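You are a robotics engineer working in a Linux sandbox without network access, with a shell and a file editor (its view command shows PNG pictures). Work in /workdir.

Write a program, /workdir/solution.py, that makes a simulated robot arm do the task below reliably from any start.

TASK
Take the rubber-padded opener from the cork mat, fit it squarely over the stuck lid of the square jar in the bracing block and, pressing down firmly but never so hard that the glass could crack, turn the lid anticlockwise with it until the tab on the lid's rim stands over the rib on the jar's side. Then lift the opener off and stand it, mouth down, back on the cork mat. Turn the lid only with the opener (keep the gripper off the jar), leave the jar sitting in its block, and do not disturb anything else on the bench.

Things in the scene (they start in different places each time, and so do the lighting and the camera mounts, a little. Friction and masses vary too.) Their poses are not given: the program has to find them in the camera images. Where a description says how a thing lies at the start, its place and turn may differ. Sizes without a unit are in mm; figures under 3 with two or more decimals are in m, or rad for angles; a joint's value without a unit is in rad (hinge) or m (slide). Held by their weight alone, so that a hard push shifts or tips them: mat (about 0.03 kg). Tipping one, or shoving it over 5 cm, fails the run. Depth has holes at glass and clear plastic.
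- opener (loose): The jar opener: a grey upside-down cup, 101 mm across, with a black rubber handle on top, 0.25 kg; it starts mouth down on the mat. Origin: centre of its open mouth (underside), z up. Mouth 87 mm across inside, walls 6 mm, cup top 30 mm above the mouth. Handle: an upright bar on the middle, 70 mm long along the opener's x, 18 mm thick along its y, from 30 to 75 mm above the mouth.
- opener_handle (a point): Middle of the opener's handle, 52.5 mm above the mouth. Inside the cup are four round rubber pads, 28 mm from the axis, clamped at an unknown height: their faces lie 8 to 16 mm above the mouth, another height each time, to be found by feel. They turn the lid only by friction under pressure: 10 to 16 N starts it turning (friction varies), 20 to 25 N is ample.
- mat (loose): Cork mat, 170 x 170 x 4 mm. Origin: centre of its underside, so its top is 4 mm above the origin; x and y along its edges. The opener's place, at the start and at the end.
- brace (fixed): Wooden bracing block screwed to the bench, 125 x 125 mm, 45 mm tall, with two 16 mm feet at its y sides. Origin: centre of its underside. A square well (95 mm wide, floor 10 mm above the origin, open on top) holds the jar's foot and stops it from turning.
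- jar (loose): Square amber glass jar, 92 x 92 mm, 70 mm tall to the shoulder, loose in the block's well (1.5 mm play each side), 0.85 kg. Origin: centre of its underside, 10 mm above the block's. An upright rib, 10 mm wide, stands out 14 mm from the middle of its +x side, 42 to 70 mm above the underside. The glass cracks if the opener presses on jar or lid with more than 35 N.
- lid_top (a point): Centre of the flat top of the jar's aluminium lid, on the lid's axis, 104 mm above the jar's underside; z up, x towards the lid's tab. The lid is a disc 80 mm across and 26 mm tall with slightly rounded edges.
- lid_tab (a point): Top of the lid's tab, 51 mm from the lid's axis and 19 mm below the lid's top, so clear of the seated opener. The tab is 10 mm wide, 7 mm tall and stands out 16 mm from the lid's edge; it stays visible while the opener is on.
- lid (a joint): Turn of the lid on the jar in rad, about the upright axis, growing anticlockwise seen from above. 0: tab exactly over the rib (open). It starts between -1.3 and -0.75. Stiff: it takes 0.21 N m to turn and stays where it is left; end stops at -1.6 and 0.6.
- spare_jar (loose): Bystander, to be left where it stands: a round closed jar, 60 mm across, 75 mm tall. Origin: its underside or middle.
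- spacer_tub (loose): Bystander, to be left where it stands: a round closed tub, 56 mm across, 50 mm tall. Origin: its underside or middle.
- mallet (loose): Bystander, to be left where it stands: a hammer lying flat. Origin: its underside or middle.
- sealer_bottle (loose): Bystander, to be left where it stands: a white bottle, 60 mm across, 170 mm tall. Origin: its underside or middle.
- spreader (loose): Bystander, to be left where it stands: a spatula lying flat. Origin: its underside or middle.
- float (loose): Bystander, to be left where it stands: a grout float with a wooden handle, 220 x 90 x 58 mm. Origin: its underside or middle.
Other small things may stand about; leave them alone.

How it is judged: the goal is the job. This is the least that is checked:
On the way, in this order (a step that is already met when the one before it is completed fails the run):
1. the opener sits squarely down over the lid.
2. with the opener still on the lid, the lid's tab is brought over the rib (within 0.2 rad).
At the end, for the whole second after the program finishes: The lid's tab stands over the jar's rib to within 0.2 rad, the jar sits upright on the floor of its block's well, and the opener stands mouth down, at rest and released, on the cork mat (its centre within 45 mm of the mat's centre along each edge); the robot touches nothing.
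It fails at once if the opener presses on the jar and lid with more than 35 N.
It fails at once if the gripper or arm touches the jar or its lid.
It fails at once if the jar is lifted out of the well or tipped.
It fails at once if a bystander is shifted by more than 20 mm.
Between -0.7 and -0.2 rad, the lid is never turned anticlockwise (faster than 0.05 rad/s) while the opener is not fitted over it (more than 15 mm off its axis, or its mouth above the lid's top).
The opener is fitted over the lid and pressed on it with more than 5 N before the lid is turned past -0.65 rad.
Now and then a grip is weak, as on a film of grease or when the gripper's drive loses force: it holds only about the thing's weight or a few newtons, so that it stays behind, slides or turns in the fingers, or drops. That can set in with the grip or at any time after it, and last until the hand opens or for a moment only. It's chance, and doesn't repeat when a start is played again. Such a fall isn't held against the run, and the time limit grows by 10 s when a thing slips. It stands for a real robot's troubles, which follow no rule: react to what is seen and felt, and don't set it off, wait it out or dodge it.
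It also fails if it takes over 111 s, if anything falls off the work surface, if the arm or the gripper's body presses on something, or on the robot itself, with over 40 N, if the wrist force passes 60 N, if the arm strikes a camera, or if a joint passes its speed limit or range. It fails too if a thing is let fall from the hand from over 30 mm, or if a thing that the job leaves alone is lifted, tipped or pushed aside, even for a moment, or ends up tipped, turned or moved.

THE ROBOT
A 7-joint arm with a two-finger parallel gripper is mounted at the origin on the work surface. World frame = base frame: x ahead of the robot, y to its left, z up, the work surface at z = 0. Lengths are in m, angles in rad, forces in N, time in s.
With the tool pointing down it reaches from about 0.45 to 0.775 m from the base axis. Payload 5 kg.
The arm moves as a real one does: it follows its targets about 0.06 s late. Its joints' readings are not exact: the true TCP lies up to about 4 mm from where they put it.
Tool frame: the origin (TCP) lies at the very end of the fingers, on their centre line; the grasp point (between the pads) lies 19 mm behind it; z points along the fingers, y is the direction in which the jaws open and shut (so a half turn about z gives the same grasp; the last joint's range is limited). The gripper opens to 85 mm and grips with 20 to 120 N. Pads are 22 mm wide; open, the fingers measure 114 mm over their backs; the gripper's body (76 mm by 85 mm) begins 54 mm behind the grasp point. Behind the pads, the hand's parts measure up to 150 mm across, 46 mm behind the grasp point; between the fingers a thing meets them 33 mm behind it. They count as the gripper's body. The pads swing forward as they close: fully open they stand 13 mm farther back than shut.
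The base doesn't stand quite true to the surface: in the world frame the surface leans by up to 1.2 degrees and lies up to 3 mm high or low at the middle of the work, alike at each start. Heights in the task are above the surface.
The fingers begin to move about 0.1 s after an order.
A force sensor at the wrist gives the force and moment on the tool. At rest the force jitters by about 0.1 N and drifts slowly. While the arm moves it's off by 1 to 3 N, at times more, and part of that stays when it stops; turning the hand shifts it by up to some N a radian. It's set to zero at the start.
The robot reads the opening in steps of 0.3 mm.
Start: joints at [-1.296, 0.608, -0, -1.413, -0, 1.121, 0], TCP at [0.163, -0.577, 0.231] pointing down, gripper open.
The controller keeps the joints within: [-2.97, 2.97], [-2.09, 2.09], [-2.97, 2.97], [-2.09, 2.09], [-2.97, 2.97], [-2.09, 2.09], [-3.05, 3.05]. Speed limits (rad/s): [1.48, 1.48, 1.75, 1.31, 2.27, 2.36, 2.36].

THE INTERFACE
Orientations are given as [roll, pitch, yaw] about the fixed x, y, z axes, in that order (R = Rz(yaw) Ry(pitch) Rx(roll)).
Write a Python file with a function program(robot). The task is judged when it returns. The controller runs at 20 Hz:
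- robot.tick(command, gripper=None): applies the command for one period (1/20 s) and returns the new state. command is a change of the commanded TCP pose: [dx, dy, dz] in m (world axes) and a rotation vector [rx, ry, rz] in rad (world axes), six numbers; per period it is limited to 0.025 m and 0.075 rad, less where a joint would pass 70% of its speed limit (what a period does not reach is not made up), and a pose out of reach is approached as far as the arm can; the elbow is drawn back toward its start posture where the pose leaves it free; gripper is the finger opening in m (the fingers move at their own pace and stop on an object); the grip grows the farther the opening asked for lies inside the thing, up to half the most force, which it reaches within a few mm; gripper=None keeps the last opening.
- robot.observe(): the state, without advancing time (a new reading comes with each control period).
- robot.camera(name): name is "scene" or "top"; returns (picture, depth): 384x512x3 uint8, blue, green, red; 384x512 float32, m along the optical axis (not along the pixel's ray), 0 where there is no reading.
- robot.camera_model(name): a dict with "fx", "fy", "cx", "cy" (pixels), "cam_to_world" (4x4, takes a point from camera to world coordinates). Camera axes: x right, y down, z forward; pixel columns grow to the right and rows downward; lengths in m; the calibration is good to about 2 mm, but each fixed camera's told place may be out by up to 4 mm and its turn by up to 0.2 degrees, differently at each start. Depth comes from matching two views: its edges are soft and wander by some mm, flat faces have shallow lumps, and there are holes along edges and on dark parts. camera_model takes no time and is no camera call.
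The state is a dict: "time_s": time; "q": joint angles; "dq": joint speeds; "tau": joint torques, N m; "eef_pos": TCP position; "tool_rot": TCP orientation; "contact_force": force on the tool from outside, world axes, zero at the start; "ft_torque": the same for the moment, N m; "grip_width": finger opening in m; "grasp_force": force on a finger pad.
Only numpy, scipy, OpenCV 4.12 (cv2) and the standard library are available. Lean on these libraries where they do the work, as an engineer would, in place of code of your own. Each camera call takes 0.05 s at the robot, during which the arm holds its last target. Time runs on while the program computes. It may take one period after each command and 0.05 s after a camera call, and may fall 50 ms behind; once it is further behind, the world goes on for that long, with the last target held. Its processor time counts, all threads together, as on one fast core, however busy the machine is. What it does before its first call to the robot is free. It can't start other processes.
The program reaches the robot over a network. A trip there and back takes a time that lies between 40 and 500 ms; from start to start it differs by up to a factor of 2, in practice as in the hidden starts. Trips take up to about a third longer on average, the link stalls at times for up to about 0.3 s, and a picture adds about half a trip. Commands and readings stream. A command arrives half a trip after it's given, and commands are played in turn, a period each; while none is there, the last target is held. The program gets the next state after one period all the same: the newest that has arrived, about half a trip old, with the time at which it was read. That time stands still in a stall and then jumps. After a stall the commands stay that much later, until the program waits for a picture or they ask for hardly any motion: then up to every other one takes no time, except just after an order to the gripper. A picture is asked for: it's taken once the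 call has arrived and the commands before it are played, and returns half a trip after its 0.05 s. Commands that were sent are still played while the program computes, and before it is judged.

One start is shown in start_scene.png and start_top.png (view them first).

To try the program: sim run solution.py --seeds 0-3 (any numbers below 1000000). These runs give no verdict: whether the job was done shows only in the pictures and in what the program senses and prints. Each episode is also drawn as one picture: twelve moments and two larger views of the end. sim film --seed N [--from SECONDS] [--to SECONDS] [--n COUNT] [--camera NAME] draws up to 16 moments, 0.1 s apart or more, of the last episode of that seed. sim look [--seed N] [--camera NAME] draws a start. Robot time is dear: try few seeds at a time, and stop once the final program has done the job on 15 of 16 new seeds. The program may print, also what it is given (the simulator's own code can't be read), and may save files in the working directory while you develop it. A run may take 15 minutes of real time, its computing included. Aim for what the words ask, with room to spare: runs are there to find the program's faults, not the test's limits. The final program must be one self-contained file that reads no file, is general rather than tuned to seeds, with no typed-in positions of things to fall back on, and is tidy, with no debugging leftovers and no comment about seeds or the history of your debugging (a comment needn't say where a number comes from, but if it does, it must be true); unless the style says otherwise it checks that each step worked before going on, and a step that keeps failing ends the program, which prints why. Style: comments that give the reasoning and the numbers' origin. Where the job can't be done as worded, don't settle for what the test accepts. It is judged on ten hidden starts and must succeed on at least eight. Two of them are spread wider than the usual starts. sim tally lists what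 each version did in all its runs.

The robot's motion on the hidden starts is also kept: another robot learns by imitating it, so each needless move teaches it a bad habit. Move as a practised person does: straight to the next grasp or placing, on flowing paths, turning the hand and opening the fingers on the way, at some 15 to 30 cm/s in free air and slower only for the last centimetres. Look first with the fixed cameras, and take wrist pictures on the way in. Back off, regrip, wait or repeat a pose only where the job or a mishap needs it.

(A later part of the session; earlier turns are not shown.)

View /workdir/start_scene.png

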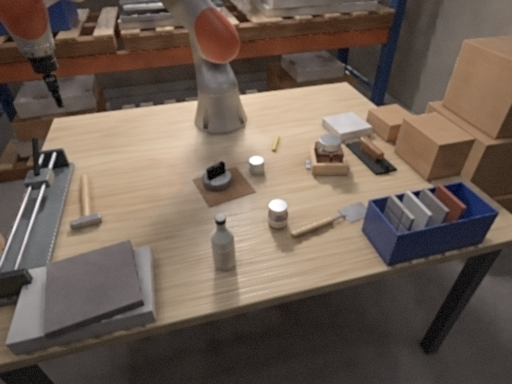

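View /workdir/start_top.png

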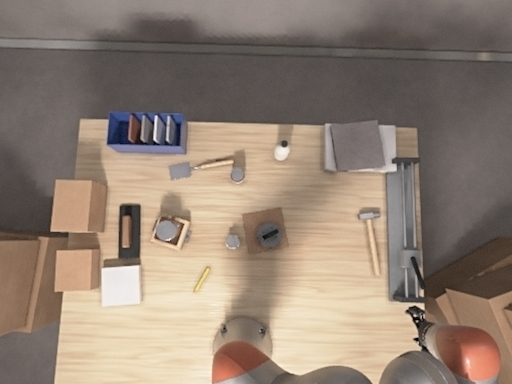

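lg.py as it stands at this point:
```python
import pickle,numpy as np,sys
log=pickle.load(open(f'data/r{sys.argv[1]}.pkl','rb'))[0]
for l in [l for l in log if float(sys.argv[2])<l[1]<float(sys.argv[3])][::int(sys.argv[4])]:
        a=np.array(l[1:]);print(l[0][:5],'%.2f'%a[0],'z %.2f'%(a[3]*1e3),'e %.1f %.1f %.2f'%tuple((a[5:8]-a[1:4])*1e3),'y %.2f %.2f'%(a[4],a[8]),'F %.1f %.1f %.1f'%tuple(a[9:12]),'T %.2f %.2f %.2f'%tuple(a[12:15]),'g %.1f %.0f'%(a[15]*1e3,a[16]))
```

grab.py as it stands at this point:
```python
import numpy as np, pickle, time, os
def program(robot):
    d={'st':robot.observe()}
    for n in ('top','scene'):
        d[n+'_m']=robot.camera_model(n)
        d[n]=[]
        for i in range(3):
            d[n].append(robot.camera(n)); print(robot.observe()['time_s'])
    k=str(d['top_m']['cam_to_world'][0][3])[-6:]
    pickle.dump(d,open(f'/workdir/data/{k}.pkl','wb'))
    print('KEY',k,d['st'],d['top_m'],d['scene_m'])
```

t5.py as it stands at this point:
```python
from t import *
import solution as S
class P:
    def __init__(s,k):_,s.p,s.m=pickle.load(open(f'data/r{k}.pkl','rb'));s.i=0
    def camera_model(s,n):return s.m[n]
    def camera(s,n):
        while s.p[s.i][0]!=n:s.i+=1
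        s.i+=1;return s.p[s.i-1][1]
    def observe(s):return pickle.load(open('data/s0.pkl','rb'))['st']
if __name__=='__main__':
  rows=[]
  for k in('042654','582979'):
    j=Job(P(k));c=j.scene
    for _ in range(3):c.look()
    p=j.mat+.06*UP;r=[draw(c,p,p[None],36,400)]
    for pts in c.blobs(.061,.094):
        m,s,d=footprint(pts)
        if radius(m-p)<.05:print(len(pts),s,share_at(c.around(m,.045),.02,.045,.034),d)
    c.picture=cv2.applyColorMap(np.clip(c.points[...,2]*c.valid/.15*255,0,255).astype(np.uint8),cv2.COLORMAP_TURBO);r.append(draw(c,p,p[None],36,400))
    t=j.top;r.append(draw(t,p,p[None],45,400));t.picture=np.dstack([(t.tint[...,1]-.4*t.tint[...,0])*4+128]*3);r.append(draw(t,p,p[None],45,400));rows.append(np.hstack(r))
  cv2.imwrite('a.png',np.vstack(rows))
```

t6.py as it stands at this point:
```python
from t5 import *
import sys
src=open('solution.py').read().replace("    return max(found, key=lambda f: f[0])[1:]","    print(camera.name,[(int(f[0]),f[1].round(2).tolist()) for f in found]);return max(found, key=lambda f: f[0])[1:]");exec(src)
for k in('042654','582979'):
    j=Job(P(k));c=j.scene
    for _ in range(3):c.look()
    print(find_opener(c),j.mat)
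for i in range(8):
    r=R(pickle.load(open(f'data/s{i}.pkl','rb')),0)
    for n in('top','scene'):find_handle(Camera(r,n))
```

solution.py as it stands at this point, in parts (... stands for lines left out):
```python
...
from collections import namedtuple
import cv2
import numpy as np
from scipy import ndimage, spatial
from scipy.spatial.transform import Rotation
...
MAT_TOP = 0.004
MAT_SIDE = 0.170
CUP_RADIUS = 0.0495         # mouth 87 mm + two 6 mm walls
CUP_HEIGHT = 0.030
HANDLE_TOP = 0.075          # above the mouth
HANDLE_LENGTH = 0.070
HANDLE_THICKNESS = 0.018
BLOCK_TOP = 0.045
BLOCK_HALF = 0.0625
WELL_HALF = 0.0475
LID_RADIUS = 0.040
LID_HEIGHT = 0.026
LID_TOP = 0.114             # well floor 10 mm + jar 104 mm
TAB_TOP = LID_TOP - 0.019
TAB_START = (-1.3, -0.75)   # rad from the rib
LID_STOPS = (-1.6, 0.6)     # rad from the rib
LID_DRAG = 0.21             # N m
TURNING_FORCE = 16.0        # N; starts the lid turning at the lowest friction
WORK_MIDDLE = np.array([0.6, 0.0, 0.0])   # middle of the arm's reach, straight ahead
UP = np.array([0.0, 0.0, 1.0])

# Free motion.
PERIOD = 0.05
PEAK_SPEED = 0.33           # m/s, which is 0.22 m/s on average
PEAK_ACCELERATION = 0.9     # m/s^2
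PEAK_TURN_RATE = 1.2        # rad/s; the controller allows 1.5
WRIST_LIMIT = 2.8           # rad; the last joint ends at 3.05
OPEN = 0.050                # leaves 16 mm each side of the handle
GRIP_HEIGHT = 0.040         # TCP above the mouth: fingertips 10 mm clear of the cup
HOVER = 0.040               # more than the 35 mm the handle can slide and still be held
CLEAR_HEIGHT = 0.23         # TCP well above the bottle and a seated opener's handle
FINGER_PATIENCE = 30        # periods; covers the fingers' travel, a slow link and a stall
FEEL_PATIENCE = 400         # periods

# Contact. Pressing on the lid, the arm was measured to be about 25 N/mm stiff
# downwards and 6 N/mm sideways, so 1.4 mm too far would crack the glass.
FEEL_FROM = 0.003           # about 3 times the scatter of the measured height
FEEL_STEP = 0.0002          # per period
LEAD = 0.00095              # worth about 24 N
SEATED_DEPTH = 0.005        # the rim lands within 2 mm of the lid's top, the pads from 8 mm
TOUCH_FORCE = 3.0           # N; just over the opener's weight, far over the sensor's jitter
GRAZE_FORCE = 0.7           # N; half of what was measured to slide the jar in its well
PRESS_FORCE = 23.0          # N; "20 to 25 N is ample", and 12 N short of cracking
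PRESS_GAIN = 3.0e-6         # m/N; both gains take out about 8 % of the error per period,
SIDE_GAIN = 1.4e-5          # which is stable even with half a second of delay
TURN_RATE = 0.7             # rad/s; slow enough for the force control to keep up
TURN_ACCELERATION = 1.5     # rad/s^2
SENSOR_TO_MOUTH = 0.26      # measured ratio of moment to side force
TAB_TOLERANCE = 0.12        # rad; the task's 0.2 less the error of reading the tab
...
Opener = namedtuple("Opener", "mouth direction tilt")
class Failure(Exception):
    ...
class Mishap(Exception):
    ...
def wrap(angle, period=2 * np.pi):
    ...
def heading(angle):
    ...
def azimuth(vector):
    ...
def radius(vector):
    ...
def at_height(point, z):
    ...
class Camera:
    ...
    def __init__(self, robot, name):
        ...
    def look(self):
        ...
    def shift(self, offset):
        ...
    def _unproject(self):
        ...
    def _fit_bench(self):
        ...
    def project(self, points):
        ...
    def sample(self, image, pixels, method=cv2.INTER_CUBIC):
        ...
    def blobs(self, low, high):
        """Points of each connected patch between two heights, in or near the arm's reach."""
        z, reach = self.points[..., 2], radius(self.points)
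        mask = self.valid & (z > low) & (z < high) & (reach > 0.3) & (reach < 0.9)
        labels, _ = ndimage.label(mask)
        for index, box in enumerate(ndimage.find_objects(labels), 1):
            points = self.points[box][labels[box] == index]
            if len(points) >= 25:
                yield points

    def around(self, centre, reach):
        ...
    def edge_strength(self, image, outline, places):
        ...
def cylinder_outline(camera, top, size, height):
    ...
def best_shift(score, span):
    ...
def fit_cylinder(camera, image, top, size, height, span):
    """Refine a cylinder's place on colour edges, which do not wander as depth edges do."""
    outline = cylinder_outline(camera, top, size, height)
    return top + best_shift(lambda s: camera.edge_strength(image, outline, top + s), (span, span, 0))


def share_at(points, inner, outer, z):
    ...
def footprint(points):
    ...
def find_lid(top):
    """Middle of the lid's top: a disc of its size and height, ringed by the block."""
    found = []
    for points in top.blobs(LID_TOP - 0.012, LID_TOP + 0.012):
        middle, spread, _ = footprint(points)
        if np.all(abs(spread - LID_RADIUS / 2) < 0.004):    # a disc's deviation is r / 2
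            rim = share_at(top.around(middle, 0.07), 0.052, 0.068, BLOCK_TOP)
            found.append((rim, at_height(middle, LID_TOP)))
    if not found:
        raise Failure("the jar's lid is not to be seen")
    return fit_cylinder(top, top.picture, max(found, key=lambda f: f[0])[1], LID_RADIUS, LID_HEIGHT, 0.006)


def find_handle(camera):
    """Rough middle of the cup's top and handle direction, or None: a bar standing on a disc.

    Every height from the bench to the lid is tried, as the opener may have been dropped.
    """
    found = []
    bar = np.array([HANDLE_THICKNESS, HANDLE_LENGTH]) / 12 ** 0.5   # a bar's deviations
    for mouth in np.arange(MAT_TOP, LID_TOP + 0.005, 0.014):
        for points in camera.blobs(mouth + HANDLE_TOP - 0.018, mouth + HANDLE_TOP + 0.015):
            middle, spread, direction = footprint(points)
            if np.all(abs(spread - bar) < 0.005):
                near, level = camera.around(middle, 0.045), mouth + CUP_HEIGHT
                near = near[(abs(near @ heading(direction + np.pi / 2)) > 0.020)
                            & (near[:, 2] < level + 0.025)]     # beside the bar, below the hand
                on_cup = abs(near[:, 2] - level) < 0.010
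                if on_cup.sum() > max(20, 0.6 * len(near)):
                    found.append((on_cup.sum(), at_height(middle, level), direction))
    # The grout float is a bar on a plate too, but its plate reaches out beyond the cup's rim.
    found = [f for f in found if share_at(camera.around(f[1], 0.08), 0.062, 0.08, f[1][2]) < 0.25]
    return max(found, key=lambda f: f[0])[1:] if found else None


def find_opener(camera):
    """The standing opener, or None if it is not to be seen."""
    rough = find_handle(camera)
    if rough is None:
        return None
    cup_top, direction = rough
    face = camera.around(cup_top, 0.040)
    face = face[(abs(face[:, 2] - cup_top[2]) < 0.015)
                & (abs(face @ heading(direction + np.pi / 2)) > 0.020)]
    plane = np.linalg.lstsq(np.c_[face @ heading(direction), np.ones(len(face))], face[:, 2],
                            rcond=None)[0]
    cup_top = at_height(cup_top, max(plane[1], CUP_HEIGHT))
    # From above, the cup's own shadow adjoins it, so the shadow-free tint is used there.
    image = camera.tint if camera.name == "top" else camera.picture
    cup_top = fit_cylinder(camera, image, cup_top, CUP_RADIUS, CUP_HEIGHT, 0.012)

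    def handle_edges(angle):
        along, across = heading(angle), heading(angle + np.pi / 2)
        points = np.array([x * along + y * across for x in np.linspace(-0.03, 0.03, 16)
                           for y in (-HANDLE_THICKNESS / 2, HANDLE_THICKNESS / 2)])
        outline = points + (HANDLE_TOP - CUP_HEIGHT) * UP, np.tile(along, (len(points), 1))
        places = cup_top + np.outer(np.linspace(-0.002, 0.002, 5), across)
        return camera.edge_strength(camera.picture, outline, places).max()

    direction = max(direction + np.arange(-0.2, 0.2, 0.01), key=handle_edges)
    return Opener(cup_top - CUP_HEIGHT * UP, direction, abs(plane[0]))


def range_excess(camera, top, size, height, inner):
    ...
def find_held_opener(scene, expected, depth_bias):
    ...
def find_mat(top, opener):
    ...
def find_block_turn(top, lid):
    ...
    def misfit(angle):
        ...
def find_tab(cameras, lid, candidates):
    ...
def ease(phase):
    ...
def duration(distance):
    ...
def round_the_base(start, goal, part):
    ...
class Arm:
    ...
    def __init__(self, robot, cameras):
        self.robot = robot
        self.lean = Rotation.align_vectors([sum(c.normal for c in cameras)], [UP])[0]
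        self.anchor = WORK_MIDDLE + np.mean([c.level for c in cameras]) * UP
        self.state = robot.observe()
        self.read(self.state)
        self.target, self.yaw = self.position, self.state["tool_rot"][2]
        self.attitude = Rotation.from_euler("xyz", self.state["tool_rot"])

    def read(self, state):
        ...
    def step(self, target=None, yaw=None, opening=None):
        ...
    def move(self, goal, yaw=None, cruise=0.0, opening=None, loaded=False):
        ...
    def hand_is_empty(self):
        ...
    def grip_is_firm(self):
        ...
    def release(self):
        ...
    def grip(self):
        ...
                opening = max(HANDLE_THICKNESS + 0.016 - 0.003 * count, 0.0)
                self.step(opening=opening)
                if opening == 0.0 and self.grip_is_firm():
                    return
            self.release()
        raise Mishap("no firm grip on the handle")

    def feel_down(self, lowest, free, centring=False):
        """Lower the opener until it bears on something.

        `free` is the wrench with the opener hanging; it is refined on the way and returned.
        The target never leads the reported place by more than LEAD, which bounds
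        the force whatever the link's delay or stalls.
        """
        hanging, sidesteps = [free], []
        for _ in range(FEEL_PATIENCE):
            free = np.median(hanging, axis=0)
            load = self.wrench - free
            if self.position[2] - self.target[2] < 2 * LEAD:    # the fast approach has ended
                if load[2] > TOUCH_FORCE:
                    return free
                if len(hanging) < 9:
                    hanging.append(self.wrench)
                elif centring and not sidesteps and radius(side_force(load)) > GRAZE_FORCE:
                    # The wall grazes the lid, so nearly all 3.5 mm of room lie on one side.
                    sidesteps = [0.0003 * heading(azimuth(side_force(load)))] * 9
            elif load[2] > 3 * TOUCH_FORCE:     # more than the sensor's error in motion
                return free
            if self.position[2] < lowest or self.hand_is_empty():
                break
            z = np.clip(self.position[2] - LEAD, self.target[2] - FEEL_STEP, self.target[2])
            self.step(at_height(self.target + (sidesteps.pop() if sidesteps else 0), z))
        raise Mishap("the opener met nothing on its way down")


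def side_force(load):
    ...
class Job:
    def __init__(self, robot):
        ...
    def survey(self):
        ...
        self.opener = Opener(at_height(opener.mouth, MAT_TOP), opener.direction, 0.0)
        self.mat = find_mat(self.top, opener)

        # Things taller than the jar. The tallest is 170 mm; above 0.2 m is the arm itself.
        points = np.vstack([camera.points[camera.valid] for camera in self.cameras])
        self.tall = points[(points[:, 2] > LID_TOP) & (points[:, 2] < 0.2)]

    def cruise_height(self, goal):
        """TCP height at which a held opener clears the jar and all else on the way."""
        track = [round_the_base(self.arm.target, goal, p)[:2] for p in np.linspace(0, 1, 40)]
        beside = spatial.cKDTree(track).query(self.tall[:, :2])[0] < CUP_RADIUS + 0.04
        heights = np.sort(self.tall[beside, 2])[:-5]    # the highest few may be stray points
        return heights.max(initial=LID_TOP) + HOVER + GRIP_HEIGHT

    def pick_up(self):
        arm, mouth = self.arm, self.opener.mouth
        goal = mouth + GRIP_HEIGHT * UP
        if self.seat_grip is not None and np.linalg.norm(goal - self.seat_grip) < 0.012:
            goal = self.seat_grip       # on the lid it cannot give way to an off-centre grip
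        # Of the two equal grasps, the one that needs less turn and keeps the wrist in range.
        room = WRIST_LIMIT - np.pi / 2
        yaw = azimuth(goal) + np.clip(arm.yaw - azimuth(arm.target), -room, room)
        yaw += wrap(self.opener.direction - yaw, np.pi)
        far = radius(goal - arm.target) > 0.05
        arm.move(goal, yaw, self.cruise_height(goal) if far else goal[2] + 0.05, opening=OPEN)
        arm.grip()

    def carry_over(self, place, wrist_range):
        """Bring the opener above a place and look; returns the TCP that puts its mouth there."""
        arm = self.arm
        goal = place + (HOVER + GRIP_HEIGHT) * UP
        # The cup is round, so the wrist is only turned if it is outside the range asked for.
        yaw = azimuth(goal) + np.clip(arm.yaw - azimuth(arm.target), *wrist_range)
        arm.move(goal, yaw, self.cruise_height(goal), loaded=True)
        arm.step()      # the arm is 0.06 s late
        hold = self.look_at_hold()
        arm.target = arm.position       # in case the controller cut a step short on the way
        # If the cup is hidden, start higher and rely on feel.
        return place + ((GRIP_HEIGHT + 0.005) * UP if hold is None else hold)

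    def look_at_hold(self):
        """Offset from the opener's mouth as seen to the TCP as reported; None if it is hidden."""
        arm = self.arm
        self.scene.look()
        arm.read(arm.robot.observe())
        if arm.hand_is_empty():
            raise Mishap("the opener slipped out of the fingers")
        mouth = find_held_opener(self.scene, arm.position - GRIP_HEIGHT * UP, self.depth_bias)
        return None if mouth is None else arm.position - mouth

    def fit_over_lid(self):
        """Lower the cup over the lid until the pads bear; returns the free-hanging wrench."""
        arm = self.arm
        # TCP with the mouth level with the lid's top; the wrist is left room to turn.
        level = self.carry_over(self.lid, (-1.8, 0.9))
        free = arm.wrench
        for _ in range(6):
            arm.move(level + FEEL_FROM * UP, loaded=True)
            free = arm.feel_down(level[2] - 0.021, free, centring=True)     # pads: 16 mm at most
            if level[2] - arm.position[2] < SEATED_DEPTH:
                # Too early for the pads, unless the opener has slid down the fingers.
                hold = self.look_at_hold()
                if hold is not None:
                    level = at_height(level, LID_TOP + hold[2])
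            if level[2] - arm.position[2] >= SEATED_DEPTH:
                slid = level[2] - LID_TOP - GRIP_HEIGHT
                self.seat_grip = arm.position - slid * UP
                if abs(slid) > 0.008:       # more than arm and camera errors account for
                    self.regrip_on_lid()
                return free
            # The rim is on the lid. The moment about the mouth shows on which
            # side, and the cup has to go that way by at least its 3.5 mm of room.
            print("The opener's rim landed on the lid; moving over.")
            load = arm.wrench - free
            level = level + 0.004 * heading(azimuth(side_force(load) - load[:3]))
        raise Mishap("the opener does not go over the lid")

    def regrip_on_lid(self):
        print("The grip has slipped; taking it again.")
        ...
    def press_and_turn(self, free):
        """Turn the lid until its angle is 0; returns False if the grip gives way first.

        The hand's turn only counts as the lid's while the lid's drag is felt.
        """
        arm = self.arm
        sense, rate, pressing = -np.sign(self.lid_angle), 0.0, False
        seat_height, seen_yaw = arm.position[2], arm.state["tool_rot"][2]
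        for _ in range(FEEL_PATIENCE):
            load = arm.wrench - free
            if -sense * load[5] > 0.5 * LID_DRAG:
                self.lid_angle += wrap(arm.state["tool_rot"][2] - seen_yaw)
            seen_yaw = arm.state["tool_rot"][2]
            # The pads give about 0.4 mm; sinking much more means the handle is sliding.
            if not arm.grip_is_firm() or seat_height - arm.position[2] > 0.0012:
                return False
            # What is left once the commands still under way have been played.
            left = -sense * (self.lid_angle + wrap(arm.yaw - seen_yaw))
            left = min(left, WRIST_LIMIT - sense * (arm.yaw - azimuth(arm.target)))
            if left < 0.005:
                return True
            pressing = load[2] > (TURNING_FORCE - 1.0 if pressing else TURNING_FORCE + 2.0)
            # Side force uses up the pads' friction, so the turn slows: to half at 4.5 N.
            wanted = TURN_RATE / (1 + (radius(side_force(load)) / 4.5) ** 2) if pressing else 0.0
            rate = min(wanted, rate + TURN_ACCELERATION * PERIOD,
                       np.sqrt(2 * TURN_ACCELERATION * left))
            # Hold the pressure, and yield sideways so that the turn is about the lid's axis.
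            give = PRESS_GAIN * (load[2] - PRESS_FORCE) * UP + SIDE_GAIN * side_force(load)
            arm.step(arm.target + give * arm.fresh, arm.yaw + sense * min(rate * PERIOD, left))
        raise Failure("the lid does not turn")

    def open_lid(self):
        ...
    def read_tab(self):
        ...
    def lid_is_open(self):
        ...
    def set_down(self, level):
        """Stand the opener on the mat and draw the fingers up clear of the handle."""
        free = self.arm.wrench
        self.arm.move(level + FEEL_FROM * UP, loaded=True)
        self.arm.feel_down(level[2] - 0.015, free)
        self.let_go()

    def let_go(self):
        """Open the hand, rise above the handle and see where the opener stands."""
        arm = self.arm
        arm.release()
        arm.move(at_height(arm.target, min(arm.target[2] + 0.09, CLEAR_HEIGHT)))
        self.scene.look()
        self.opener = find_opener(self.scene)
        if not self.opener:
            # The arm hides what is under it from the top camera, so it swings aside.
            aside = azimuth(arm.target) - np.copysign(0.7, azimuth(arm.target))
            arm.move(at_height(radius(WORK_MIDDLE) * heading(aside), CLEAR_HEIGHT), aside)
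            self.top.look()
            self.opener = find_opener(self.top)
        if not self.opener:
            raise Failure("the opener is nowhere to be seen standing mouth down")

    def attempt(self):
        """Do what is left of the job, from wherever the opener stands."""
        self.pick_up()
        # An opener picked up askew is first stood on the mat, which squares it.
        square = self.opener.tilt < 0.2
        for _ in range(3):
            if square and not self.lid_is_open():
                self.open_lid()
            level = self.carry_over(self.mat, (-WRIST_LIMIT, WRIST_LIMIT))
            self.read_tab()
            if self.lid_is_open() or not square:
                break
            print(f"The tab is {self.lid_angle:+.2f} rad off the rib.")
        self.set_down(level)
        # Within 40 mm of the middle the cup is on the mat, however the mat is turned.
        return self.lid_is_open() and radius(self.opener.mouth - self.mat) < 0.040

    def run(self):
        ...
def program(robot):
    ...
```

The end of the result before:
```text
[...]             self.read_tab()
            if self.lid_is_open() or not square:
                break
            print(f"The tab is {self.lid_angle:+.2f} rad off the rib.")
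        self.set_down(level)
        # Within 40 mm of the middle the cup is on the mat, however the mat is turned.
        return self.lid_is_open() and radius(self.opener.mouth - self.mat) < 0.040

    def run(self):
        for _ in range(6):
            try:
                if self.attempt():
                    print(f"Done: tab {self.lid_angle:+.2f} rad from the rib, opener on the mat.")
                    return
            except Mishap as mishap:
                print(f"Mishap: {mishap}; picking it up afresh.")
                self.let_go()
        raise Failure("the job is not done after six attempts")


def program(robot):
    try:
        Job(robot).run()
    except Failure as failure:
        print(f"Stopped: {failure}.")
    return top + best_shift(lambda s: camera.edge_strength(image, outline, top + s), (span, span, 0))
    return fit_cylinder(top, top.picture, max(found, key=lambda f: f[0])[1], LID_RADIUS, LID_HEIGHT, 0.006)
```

```bash
cd /workdir; python3 - <<'E'
s=open('solution.py').read()
def rep(a,b):
    global s
    assert s.count(a)==1,a
    s=s.replace(a,b)
rep('''            if self.position[2] - self.target[2] < 2 * LEAD:    # the fast approach has ended
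''','''            lead = self.position[2] - self.target[2]
            if -LEAD < lead < 2 * LEAD:     # the readings have caught up with the approach
''')
rep("elif load[2] > 3 * TOUCH_FORCE:     #","elif lead > 0 and load[2] > 3 * TOUCH_FORCE:    #")
rep('''            # The rim is on the lid. The moment about the mouth shows on which
            # side, and the cup has to go that way by at least its 3.5 mm of room.
            print("The opener's rim landed on the lid; moving over.")
            load = arm.wrench - free
            level = level +''','''            load = arm.wrench - free
            if load[2] > TOUCH_FORCE:
                # The rim is on the lid. The moment about the mouth shows on which
                # side, and the cup is off by more than its 3.5 mm of room.
                print("The opener's rim landed on the lid; moving over.")
                level = level +''')
rep('''    def cruise_height(self, goal):
        """TCP height at which a held opener clears the jar and all else on the way."""''','''    def clearance(self, goal):
        """Height that clears the jar and all else on the way to a goal."""''')
rep("+ HOVER + GRIP_HEIGHT\n","+ HOVER\n")
rep('''        far = radius(goal - arm.target) > 0.05
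        arm.move(goal, yaw, self.cruise_height(goal) if far else goal[2] + 0.05, opening=OPEN)
''','''        cruise = mouth[2] + HANDLE_TOP + HOVER
        if radius(goal - arm.target) > CUP_RADIUS:
            cruise = max(cruise, self.clearance(goal))
        arm.move(goal, yaw, cruise, opening=OPEN)
''')
rep("self.cruise_height(goal), loaded","self.clearance(goal) + GRIP_HEIGHT, loaded")
rep("image, outline, top + s), (span, span, 0))","image, outline, top + s),\n                            (span, span, 0))")
rep("    return fit_cylinder(top, top.picture, max(found, key=lambda f: f[0])[1],","    _, middle = max(found, key=lambda f: f[0])\n    return fit_cylinder(top, top.picture, middle,")
rep("# about 3 times the scatter of the measured height","# about 3 times the scatter of the depth's range")
rep("# Within 40 mm of the middle the cup is on the mat, however the mat is turned.","# The task's 45 mm from the mat's middle, less the camera's error.")
open('solution.py','w').write(s)
E
python3 -m pyflakes solution.py; cat solution.py dbg.py > traced.py; sim run traced.py --seeds 100-105 | grep -v drawn
```

```text
seed 100: ran (30.68 s, 0.1 s of it while the program computed)
  peaks (forces smoothed over 0.04 s; joint_speed as a share of its limit): {'wrist_N': 24.22, 'joint_speed': 0.34}
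  printed:
    221646
    6.1 pick_up Fz<8.7 gf>0 
    6.8 carry_over Fz<6.5 gf>0 
    Mishap: the opener slipped out of the fingers; picking it up afresh.
    8.1 let_go Fz<2.0 gf>0 [-7.2  1.   0.5]
    10.3 pick_up Fz<14.2 gf>0 
    13.1 carry_over Fz<5.6 gf>58 [ 3.6  0.  -1.3]
    19.5 feel_down Fz<1.6 gf>58 (array([  0. ,   0. , -16.5]), 'side 0.5')
    22.9 press_and_turn Fz<22.5 gf>59 (True, array([ 2.2,  2.2, -0.7]), 'turn 1.02 side 7.2 r 0.59')
    25.8 carry_over Fz<21.9 gf>58 [4.5 8.9 0.8]
    25.8 read_tab Fz<-3.6 gf>59 -0.01
    27.7 feel_down Fz<2.9 gf>59 (array([ 0. ,  0. , -3.7]), 'side 1.2')
    28.9 let_go Fz<23.6 gf>0 [-1.7  1.7 -2. ]
    Done: tab -0.01 rad from the rib, opener on the mat.
seed 101: ran (24.97 s, 0.07 s of it while the program computed)
  peaks (forces smoothed over 0.04 s; joint_speed as a share of its limit): {'wrist_N': 20.86, 'joint_speed': 0.44}
  printed:
    439945
    5.0 pick_up Fz<5.9 gf>0 
    8.0 carry_over Fz<4.2 gf>58 [-0.2  5.   0.1]
    14.2 feel_down Fz<0.7 gf>58 (array([  0. ,   0. , -17.2]), 'side 0.5')
    17.3 press_and_turn Fz<21.1 gf>59 (True, array([-1.9,  1.5, -0.4]), 'turn 1.15 side 4.7 r 0.55')
    20.2 carry_over Fz<20.6 gf>58 [ 0.9  2.5 -0.7]
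    20.2 read_tab Fz<-4.0 gf>58 0.06
    22.0 feel_down Fz<2.8 gf>58 (array([ 0. ,  0. , -2.9]), 'side 1.4')
    23.2 let_go Fz<16.2 gf>0 [-2.2 -0.1 -1.8]
    Done: tab +0.06 rad from the rib, opener on the mat.
seed 102: ran (25.52 s, 0.07 s of it while the program computed)
  peaks (forces smoothed over 0.04 s; joint_speed as a share of its limit): {'wrist_N': 22.92, 'joint_speed': 0.35}
  printed:
    808446
    6.3 pick_up Fz<9.4 gf>0 
    10.2 carry_over Fz<6.5 gf>58 [-0.8  1.8  1.2]
    14.7 feel_down Fz<1.0 gf>58 (array([  0. ,   0. , -15.2]), 'side 0.5')
    17.6 press_and_turn Fz<19.9 gf>59 (True, array([-1.2, -0.7, -0.6]), 'turn 1.22 side 3.5 r 0.54')
    21.2 carry_over Fz<19.7 gf>58 [-0.9  7.5 -0.4]
    21.2 read_tab Fz<-4.3 gf>58 -0.04
    22.7 feel_down Fz<2.2 gf>58 (array([ 0. ,  0. , -3.1]), 'side 0.6')
    23.9 let_go Fz<23.0 gf>0 [ 0.7  1.4 -0.3]
    Done: tab -0.04 rad from the rib, opener on the mat.
seed 103: ran (27.52 s, 0.1 s of it while the program computed)
  peaks (forces smoothed over 0.04 s; joint_speed as a share of its limit): {'wrist_N': 21.97, 'joint_speed': 0.32}
  printed:
    007185
    4.0 pick_up Fz<4.0 gf>0 
    7.7 carry_over Fz<3.8 gf>58 [-2.  -4.7 -0.7]
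    13.3 feel_down Fz<2.2 gf>58 (array([  0. ,   0. , -18.9]), 'side 0.9')
    18.8 press_and_turn Fz<20.3 gf>59 (True, array([ 5.3, -1.4, -1.1]), 'turn 1.26 side 7.6 r 0.65')
    22.8 carry_over Fz<20.2 gf>58 [ 2.7 -4.3  0.6]
    22.8 read_tab Fz<-3.5 gf>59 -0.09
    24.6 feel_down Fz<4.2 gf>59 (array([ 0. ,  0. , -4.2]), 'side 1.7')
    25.8 let_go Fz<20.7 gf>0 [ 1.  -0.6  0.1]
    Done: tab -0.09 rad from the rib, opener on the mat.
seed 104: ran (26.62 s, 0.05 s of it while the program computed)
  peaks (forces smoothed over 0.04 s; joint_speed as a share of its limit): {'wrist_N': 45.7, 'joint_speed': 0.31}
  printed:
    772611
    5.6 pick_up Fz<9.7 gf>0 
    8.6 carry_over Fz<8.8 gf>58 [ 1.4 -0.5  0.6]
    15.2 feel_down Fz<2.5 gf>58 (array([  0. ,   0. , -18.4]), 'side 0.8')
    18.1 press_and_turn Fz<19.9 gf>59 (True, array([-0. , -1.2, -0.7]), 'turn 1.20 side 4.0 r 0.61')
    21.1 carry_over Fz<20.0 gf>58 [3.6 0.2 0.7]
    21.1 read_tab Fz<-4.1 gf>59 0.00
    23.6 feel_down Fz<6.8 gf>59 (array([ 0. ,  0. , -4.5]), 'side 1.4')
    24.9 let_go Fz<45.3 gf>0 [ 1.9 -0.7  0.3]
    Done: tab +0.00 rad from the rib, opener on the mat.
seed 105: stopped at 45.29 s: the force at the wrist passed 60 N (45.29 s, 0.06 s of it while the program computed)
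  peaks (forces smoothed over 0.04 s; joint_speed as a share of its limit): {'wrist_N': 73.32, 'joint_speed': 0.7}
  printed:
    479884
    5.6 pick_up Fz<7.8 gf>0 
    8.1 carry_over Fz<7.7 gf>58 [2.  0.1 0.5]
    14.3 feel_down Fz<2.9 gf>58 (array([  0. ,   0. , -16.3]), 'side 0.6')
    16.9 press_and_turn Fz<21.2 gf>59 (True, array([-1.8, -0. , -0.3]), 'turn 1.07 side 4.4 r 0.51')
    19.4 carry_over Fz<21.4 gf>58 [ 2.5  0.3 -1.4]
    19.4 read_tab Fz<-3.4 gf>58 0.00
    20.9 feel_down Fz<7.6 gf>58 (array([ 0. ,  0. , -2.3]), 'side 1.7')
    22.1 let_go Fz<36.1 gf>0 [ 296.1 -513.2   18. ]
    32.1 pick_up Fz<3.4 gf>0 
    Mishap: no firm grip on the handle; picking it up afresh.
    33.0 let_go Fz<1.5 gf>0 [ 331.3 -512.7   16.5]
    40.3 pick_up Fz<1.5 gf>0 
    Mishap: no firm grip on the handle; picking it up afresh.
    41.2 let_go Fz<1.6 gf>0 [1.9 1.2 0.1]
    45.2 pick_up Fz<1.8 gf>0 
6 run
```

```bash
cd /workdir; python3 lg.py 772611 23.2 24.1 1; ls data/r479884.pkl; cat > t8.py <<'E'
import pickle,glob,numpy as np
for f in sorted(glob.glob('data/r*.pkl')):
    log=pickle.load(open(f,'rb'))[0];L=np.array([l[1:] for l in log]);o=[]
    for i in range(1,len(log)-8):
        if log[i-1][0]=='feel_down' and log[i][0]!='feel_down':o.append((log[i][0][:5],(L[i-2:i+7,11]-L[i-12,11]).round().astype(int).tolist()))
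    print(f[6:12],o)
E
python3 t8.py; cat > grab.py <<'E'
import pickle
def program(robot):
    d={'st':robot.observe()}
    for n in ('top','scene'):
        d[n+'_m']=robot.camera_model(n);d[n]=[robot.camera(n) for i in range(1 if n=='top' else 6)]
    pickle.dump(d,open('/workdir/data/s105.pkl','wb'))
E
sim run grab.py --seeds 105
```

```bash
cd /workdir; cp $(ls -t pics/film_*_105.png | tail -1) a.png
```

View /workdir/a.png

```text
feel_ 23.25 z 44.03 e 0.0 -0.0 0.86 y 2.41 2.41 F -0.4 -0.0 -2.3 T -0.02 -0.01 0.00 g 17.3 59
feel_ 23.30 z 43.95 e 0.0 -0.0 0.87 y 2.41 2.41 F -0.6 0.2 -2.2 T -0.02 -0.01 0.00 g 17.3 59
feel_ 23.34 z 43.87 e 0.0 -0.0 0.85 y 2.41 2.41 F -0.6 -0.1 -2.1 T -0.02 -0.01 -0.00 g 17.3 59
feel_ 23.40 z 43.77 e 0.0 -0.0 0.75 y 2.41 2.41 F -0.6 -0.0 -2.5 T -0.02 -0.01 0.00 g 17.3 59
feel_ 23.45 z 43.57 e 0.0 -0.0 0.76 y 2.41 2.41 F -0.6 0.2 -2.4 T -0.01 -0.01 -0.00 g 17.3 59
feel_ 23.50 z 43.38 e 0.0 -0.0 0.78 y 2.41 2.41 F -1.2 -0.0 -0.1 T -0.00 0.10 0.00 g 17.3 59
feel_ 23.55 z 43.20 e -0.0 -0.0 0.88 y 2.41 2.41 F -3.1 -0.4 6.8 T -0.07 0.37 0.01 g 17.3 60
let_g 23.60 z 43.20 e -0.0 -0.0 0.85 y 2.41 2.41 F -4.0 -0.9 10.3 T -0.12 0.54 0.01 g 17.3 60
let_g 23.64 z 43.20 e -0.0 -0.0 0.83 y 2.41 2.41 F -5.0 -1.0 14.2 T -0.13 0.74 0.00 g 17.3 61
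let_g 23.70 z 43.20 e 0.0 -0.0 0.77 y 2.41 2.41 F -6.9 -1.6 24.7 T -0.24 1.18 0.01 g 17.3 62
let_g 23.75 z 43.20 e 0.0 -0.0 0.71 y 2.41 2.41 F -9.0 -2.1 35.0 T -0.37 1.62 0.01 g 17.3 63
let_g 23.79 z 43.20 e 0.0 -0.0 0.67 y 2.41 2.41 F -10.9 -2.5 42.6 T -0.47 1.98 0.01 g 17.3 64
let_g 23.85 z 43.20 e 0.1 0.0 0.65 y 2.41 2.41 F -12.1 -2.8 45.3 T -0.47 2.17 0.00 g 17.3 65
let_g 23.90 z 43.20 e 0.1 0.0 0.62 y 2.41 2.41 F 2.0 0.7 -0.2 T 0.06 -0.19 -0.00 g 18.6 0
let_g 23.95 z 43.20 e 0.2 0.0 0.25 y 2.41 2.41 F -0.2 0.1 0.0 T -0.01 -0.01 -0.00 g 25.6 0
let_g 24.00 z 43.20 e 0.1 0.0 0.12 y 2.41 2.41 F -0.1 -0.1 0.2 T -0.02 0.00 -0.00 g 33.0 0
let_g 24.05 z 44.28 e 0.1 0.0 -0.99 y 2.41 2.41 F -0.3 -0.1 0.4 T -0.02 -0.00 -0.01 g 40.3 0
006325 [('press', [2, 4, 6, 9, 12, 14, 14, 15, 15]), ('let_g', [3, 8, 12, 16, 20, 23, 22, 3, 3])]
007185 [('press', [3, 5, 8, 10, 14, 15, 16, 16, 17]), ('let_g', [0, 7, 11, 17, 22, 23, 23, 2, 3])]
042654 [('press', [2, 4, 6, 7, 9, 12, 14, 16, 16]), ('let_g', [0, 6, 9, 10, 11, 14, 18, 18, 2])]
048054 []
078755 [('press', [2, 4, 5, 8, 10, 12, 14, 14, 15]), ('let_g', [0, 3, 4, 9, 13, 20, 25, 25, 2])]
134436 [('press', [1, 3, 5, 7, 10, 11, 14, 15, 15]), ('let_g', [0, 3, 10, 12, 15, 20, 26, 26, 3])]
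200464 [('press', [2, 5, 9, 13, 17, 19, 19, 20, 20]), ('let_g', [2, 5, 11, 16, 21, 23, 7, 2, 3])]
200712 [('press', [1, 4, 6, 9, 12, 13, 14, 14, 15]), ('press', [1, 3, 4, 6, 8, 11, 13, 14, 14])]
221646 [('press', [2, 4, 6, 8, 10, 13, 15, 16, 17]), ('let_g', [1, 5, 10, 16, 20, 25, 26, 3, 3])]
374556 [('press', [3, 5, 7, 10, 12, 15, 16, 17, 17])]
439945 [('press', [1, 4, 6, 9, 12, 14, 16, 17, 18]), ('let_g', [1, 6, 10, 14, 16, 18, 20, 19, 3])]
582372 [('press', [2, 4, 7, 10, 13, 16, 18, 19, 19]), ('let_g', [0, 4, 8, 12, 17, 21, 21, 7, 2])]
582979 [('press', [3, 4, 6, 8, 9, 10, 11, 12, 12]), ('let_g', [1, 5, 9, 10, 11, 12, 18, 18, 1])]
654219 [('press', [2, 5, 7, 8, 8, 8, 8, 8, 8]), ('let_g', [1, 8, 13, 18, 22, 25, 25, 3, 3])]
772611 [('press', [2, 5, 7, 9, 12, 14, 16, 16, 17]), ('let_g', [2, 9, 13, 16, 27, 37, 45, 48, 2])]
782829 [('', [0, 4, 12, 12, 12, 12, 8, -1, 0]), ('', [3, 5, 11, 11, 11, 11, 9, 0, 0]), ('press', [1, 3, 5, 7, 9, 11, 13, 14, 15])]
808446 [('press', [0, 4, 8, 12, 15, 16, 17, 18, 18]), ('let_g', [0, 5, 10, 19, 26, 26, 2, 3, 3])]
835496 [('', [1, 4, 11, 11, 10, 8, -1, 0, 1]), ('press', [3, 5, 7, 10, 12, 15, 15, 16, 16])]
934258 [('let_g', [1, 0, 0, 0, 0, 0, 0, 0, 0]), ('press', [2, 4, 6, 9, 12, 15, 17, 17, 18]), ('press', [3, 6, 9, 11, 13, 16, 17, 17, 18])]
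seed 105: ran (3.62 s)
  peaks (forces smoothed over 0.04 s; joint_speed as a share of its limit): {'wrist_N': 0.03, 'joint_speed': 0.0}
1 run
ls: cannot access 'data/r479884.pkl': No such file or directory
```

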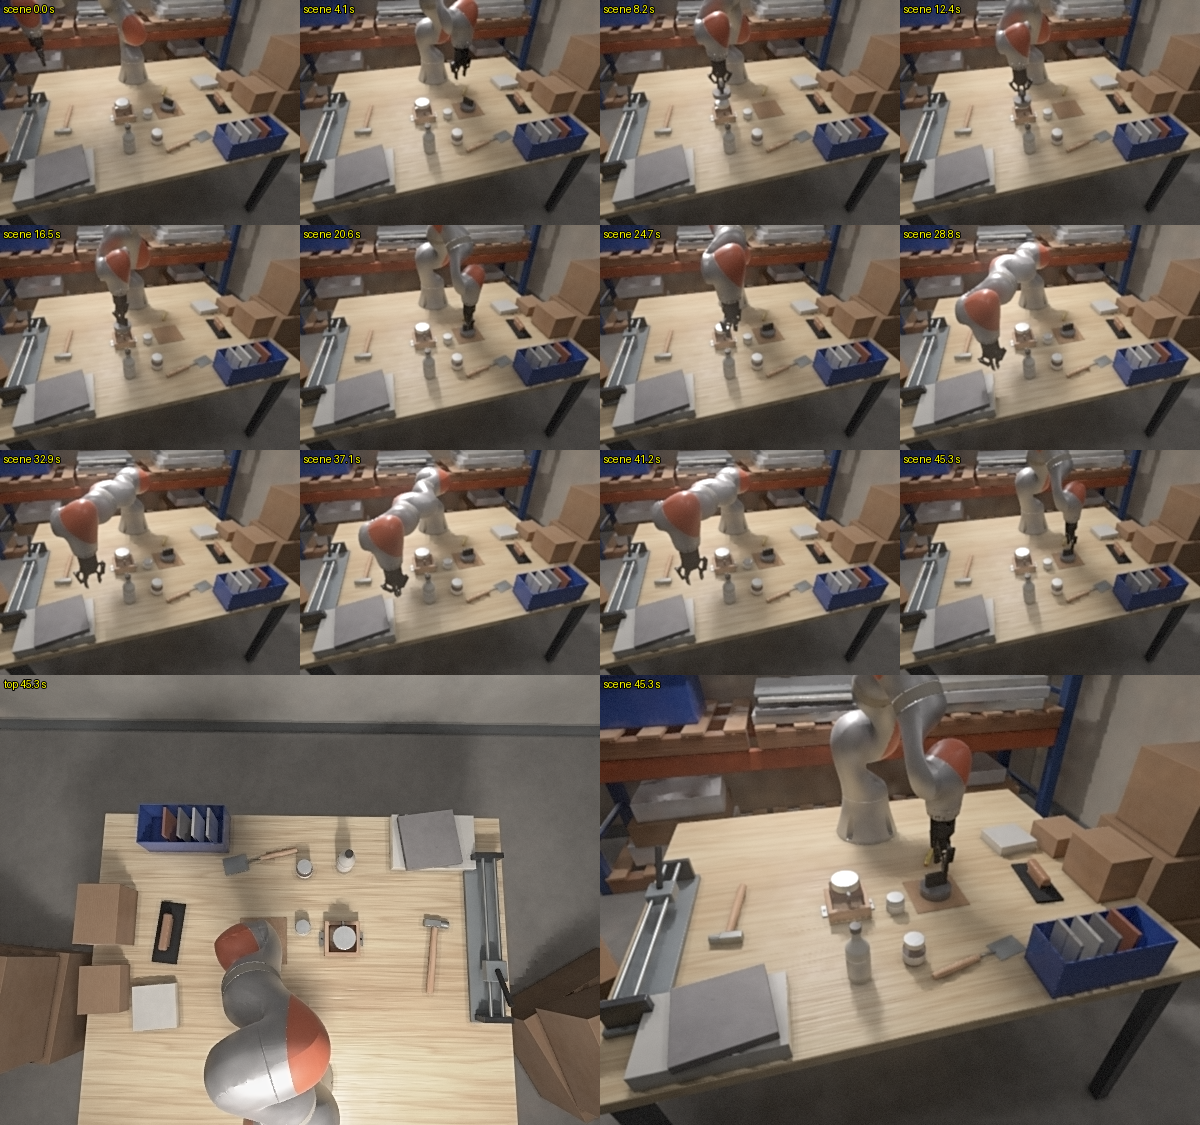

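```bash
cd /workdir; python3 - <<'E'
s=open('solution.py').read()
def rep(a,b):
    global s
    assert s.count(a)==1,a
    s=s.replace(a,b)
rep('''        z, reach = self.points[..., 2], radius(self.points)
        mask = self.valid & (z > low) & (z < high) & (reach > 0.3) & (reach < 0.9)
        labels, _ = ndimage.label(mask)
''','''        z = self.points[..., 2]
        labels, _ = ndimage.label(self.valid & (z > low) & (z < high))
''')
rep("if len(points) >= 25:","if len(points) >= 25 and REACH[0] < radius(points.mean(0)) < REACH[1]:")
rep("two heights, in or near the arm's reach","two heights that the arm can reach")
rep("WORK_MIDDLE = np","REACH = (0.38, 0.80)        # the stated 0.45 to 0.775, with some slack\nWORK_MIDDLE = np")
rep("def find_handle(camera):","def find_handle(camera, last_held):")
rep("def find_opener(camera):","def find_opener(camera, last_held=None):")
rep("find_handle(camera)\n","find_handle(camera, last_held)\n")
rep("    return max(found, key=lambda f: f[0])[1:] if","""    if last_held is not None:       # it cannot have gone far from where it left the hand
        found = [f for f in found if radius(f[1] - last_held) < 0.25]
    return max(found, key=lambda f: f[0])[1:] if""")
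rep('''        arm = self.arm
        arm.release()
''','''        arm = self.arm
        last_held = arm.position
        arm.release()
''')
rep('''        self.scene.look()
        self.opener = find_opener(self.scene)''','''        self.scene.look()
        arm.read(arm.robot.observe())
        arm.resync()
        self.opener = find_opener(self.scene, last_held)''')
rep("self.opener = find_opener(self.top)","self.opener = find_opener(self.top, last_held)")
rep("        arm.target = arm.position       # in case the controller cut a step short on the way\n","        arm.resync()\n")
rep('''        self.target, self.yaw = self.position, self.state["tool_rot"][2]
        self.attitude = Rotation.from_euler("xyz", self.state["tool_rot"])
''','''        self.yaw = azimuth(self.position)
        self.resync()

    def resync(self):
        """Go on from where the resting arm is, in case the controller cut a step short."""
        self.target = self.position
        self.yaw += wrap(self.state["tool_rot"][2] - self.yaw)
        self.attitude = Rotation.from_euler("xyz", self.state["tool_rot"])
''')
a=s.index("# Contact. Pressing");b=s.index("SEATED_DEPTH =")
s=s[:a]+'''# Contact. Measured stiffness: up to 25 N/mm on the rubber pads, up to 70 N/mm on the
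# cup's hard rim, and about 6 N/mm sideways.
FEEL_FROM = 0.003           # about 3 times the scatter of the depth's range
FEEL_STEP = 0.00025         # per period
PAD_LEAD = 0.0011           # worth up to 28 N
RIM_LEAD = 0.0005           # worth up to 35 N
'''+s[b:]
a=s.index("    def feel_down");b=s.index("        hanging, sidesteps")
s=s[:a]+'''    def feel_down(self, level, free, over_lid=False):
        """Lower the opener until it bears on something.

        `level` is the TCP height at which the rim would touch. `free` is the wrench with
        the opener hanging; it is refined on the way and returned. The target only leads the
        reported place by a set amount, which bounds the force whatever the link's delay.
        """
'''+s[b:]
rep("if -LEAD < lead < 2 * LEAD:     #","if -RIM_LEAD < lead < 2 * PAD_LEAD:     #")
rep("elif centring and","elif over_lid and")
rep('''            if self.position[2] < lowest or self.hand_is_empty():
                break
            z = np.clip(self.position[2] - LEAD,''','''            depth = level - self.position[2]
            if depth > 0.021 or self.hand_is_empty():       # the pads lie 16 mm deep at most
                break
            allowed = PAD_LEAD if over_lid and depth > 0.001 else RIM_LEAD
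            z = np.clip(self.position[2] - allowed,''')
rep("arm.feel_down(level[2] - 0.021, free, centring=True)     # pads: 16 mm at most","arm.feel_down(level[2], free, over_lid=True)")
rep("feel_down(level[2] - 0.015, free)","feel_down(level[2], free)")
rep("if depth > 0.021 or","if depth > 0.023 or")
open('solution.py','w').write(s)
E
python3 -m pyflakes solution.py; grep -n "[^_]LEAD" solution.py
cat > t6.py <<'E'
from t5 import *
import glob
src=open('solution.py').read().replace("    return max(found, key=lambda f: f[0])[1:]","    print(camera.name[0],[(int(f[0]),*f[1].round(2).tolist()) for f in found],end=' ');return max(found, key=lambda f: f[0])[1:]");exec(src)
for f in sorted(glob.glob('data/r*.pkl')):
    p=P(f[6:12]);j=Job(p);find_opener(j.scene)
    while p.i<len(p.p):
        c=getattr(j,p.p[p.i][0]);c.look();find_opener(c)
    print('mat',((j.mat-j.opener.mouth)*1e3).round()[:2])
d=pickle.load(open('data/s105.pkl','rb'))
for k in range(6):find_opener(Camera(R(d,k),'scene'))
E
python3 t6.py;  cat solution.py dbg.py > traced.py; sim run traced.py --seeds 104-105 | grep -v drawn
```

```text
t [(145, 0.58, 0.35, 0.03)] s [(163, 0.59, 0.34, 0.03)] s [] s [] s [(82, 0.58, 0.33, 0.03)] mat [ -1. -19.]
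t [(163, 0.55, -0.28, 0.03)] s [(190, 0.55, -0.28, 0.03)] s [] s [] s [(126, 0.57, -0.3, 0.03)] mat [ 17. -19.]
t [(146, 0.53, 0.31, 0.03)] s [(133, 0.54, 0.31, 0.03)] s [] s [] s [(86, 0.53, 0.3, 0.03)] t [(163, 0.53, 0.3, 0.03)] mat [ -4. -12.]
t [(155, 0.53, -0.25, 0.03)] s [(155, 0.54, -0.25, 0.03)] s [] mat [ -2. -22.]
t [(147, 0.54, -0.3, 0.03)] s [(187, 0.55, -0.29, 0.03)] s [(188, 0.55, -0.28, 0.03)] s [] s [] s [(120, 0.54, -0.28, 0.03)] mat [-1. 14.]
t [(162, 0.53, 0.12, 0.03)] s [(145, 0.53, 0.12, 0.03)] s [] s [] s [(169, 0.56, 0.14, 0.03)] mat [29. 15.]
t [(162, 0.61, 0.23, 0.03)] s [(157, 0.61, 0.23, 0.03)] s [] s [] s [(116, 0.6, 0.22, 0.03)] mat [-14. -12.]
t [(145, 0.61, 0.25, 0.03)] s [(192, 0.62, 0.25, 0.03)] s [] t [(147, 0.68, 0.07, 0.03)] s [] s [] t [] s [] s [] mat [-29.  14.]
t [(148, 0.6, 0.17, 0.03)] s [(136, 0.6, 0.17, 0.03)] s [(161, 0.6, 0.16, 0.03)] s [] s [] s [(124, 0.61, 0.16, 0.03)] mat [ 9. -8.]
t [(161, 0.4, 0.25, 0.03)] s [(100, 0.4, 0.26, 0.03)] s [(148, 0.49, 0.12, 0.03)] s [] s [] mat [25.  3.]
t [(155, 0.69, -0.2, 0.03)] s [(257, 0.7, -0.2, 0.03)] s [] s [] s [(139, 0.7, -0.18, 0.03)] mat [ 1. 17.]
t [(157, 0.58, -0.27, 0.03)] s [(134, 0.58, -0.26, 0.03)] s [] s [] s [(196, 0.59, -0.29, 0.03)] mat [  7. -20.]
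t [(165, 0.46, -0.23, 0.03)] s [(179, 0.47, -0.23, 0.03)] s [] s [] s [(118, 0.46, -0.23, 0.03)] t [(168, 0.46, -0.24, 0.03)] mat [17. -5.]
t [(143, 0.57, -0.3, 0.03)] s [(165, 0.58, -0.29, 0.03)] s [] s [] s [(116, 0.57, -0.32, 0.03)] mat [ -9. -22.]
t [(167, 0.46, 0.13, 0.03)] s [(81, 0.46, 0.13, 0.03)] s [] s [] s [(125, 0.45, 0.13, 0.03)] mat [-20.   7.]
t [(166, 0.53, -0.25, 0.03)] s [(113, 0.53, -0.25, 0.03)] s [] s [] s [] s [] mat [ -9. -18.]
t [(158, 0.47, 0.27, 0.03)] s [(126, 0.48, 0.26, 0.03)] s [] s [] s [(90, 0.48, 0.24, 0.03)] mat [  3. -27.]
t [(146, 0.63, 0.28, 0.03)] s [(163, 0.63, 0.28, 0.03)] s [] s [] s [] mat [18.  9.]
t [(169, 0.45, -0.08, 0.03)] s [(105, 0.46, -0.08, 0.03)] s [] s [] t [(182, 0.49, 0.31, 0.13)] s [] s [] t [] s [] s [] mat [0. 0.]
s [(95, 0.47, 0.13, 0.03)] s [(90, 0.47, 0.13, 0.03)] s [(94, 0.47, 0.13, 0.03)] s [(100, 0.47, 0.13, 0.03)] s [(100, 0.47, 0.13, 0.03)] s [(100, 0.47, 0.13, 0.03)] seed 104: ran (27.07 s)
  peaks (forces smoothed over 0.04 s; joint_speed as a share of its limit): {'wrist_N': 20.31, 'joint_speed': 0.31}
  printed:
    772611
    5.6 pick_up Fz<9.7 gf>0 
    8.5 carry_over Fz<8.9 gf>58 [ 1.6 -0.4  0.5]
    15.6 feel_down Fz<1.3 gf>58 (array([  0. ,   0. , -18.3]), 'side 0.5')
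    18.4 press_and_turn Fz<20.1 gf>59 (True, array([-0.2, -1.1, -0.7]), 'turn 1.20 side 4.4 r 0.61')
    21.5 carry_over Fz<20.3 gf>58 [ 3.4  0.5 -0.1]
    21.5 read_tab Fz<-2.8 gf>58 -0.01
    24.1 feel_down Fz<3.3 gf>58 (array([ 0. ,  0. , -3.2]), 'side 0.9')
    25.7 let_go Fz<19.2 gf>0 [ 4.1 -0.7  1.3]
    Done: tab -0.01 rad from the rib, opener on the mat.
seed 105: ran (25.54 s, 0.1 s of it while the program computed)
  peaks (forces smoothed over 0.04 s; joint_speed as a share of its limit): {'wrist_N': 22.99, 'joint_speed': 0.33}
  printed:
    479884
    5.6 pick_up Fz<8.1 gf>0 
    8.1 carry_over Fz<7.6 gf>58 [1.6 0.1 0.3]
    15.0 feel_down Fz<3.1 gf>58 (array([  0. ,   0. , -16.3]), 'side 0.7')
    17.5 press_and_turn Fz<22.9 gf>59 (True, array([-1.7, -0.3, -0.1]), 'turn 1.07 side 4.9 r 0.51')
    20.0 carry_over Fz<20.8 gf>58 [ 1.9 -0.6 -0.3]
    20.0 read_tab Fz<-4.4 gf>58 0.01
    22.5 feel_down Fz<0.5 gf>58 (array([ 0.,  0., -3.]), 'side 0.4')
    24.1 let_go Fz<16.8 gf>0 [ 0.7 -0.6 -0.7]
    Done: tab +0.01 rad from the rib, opener on the mat.
2 run
```

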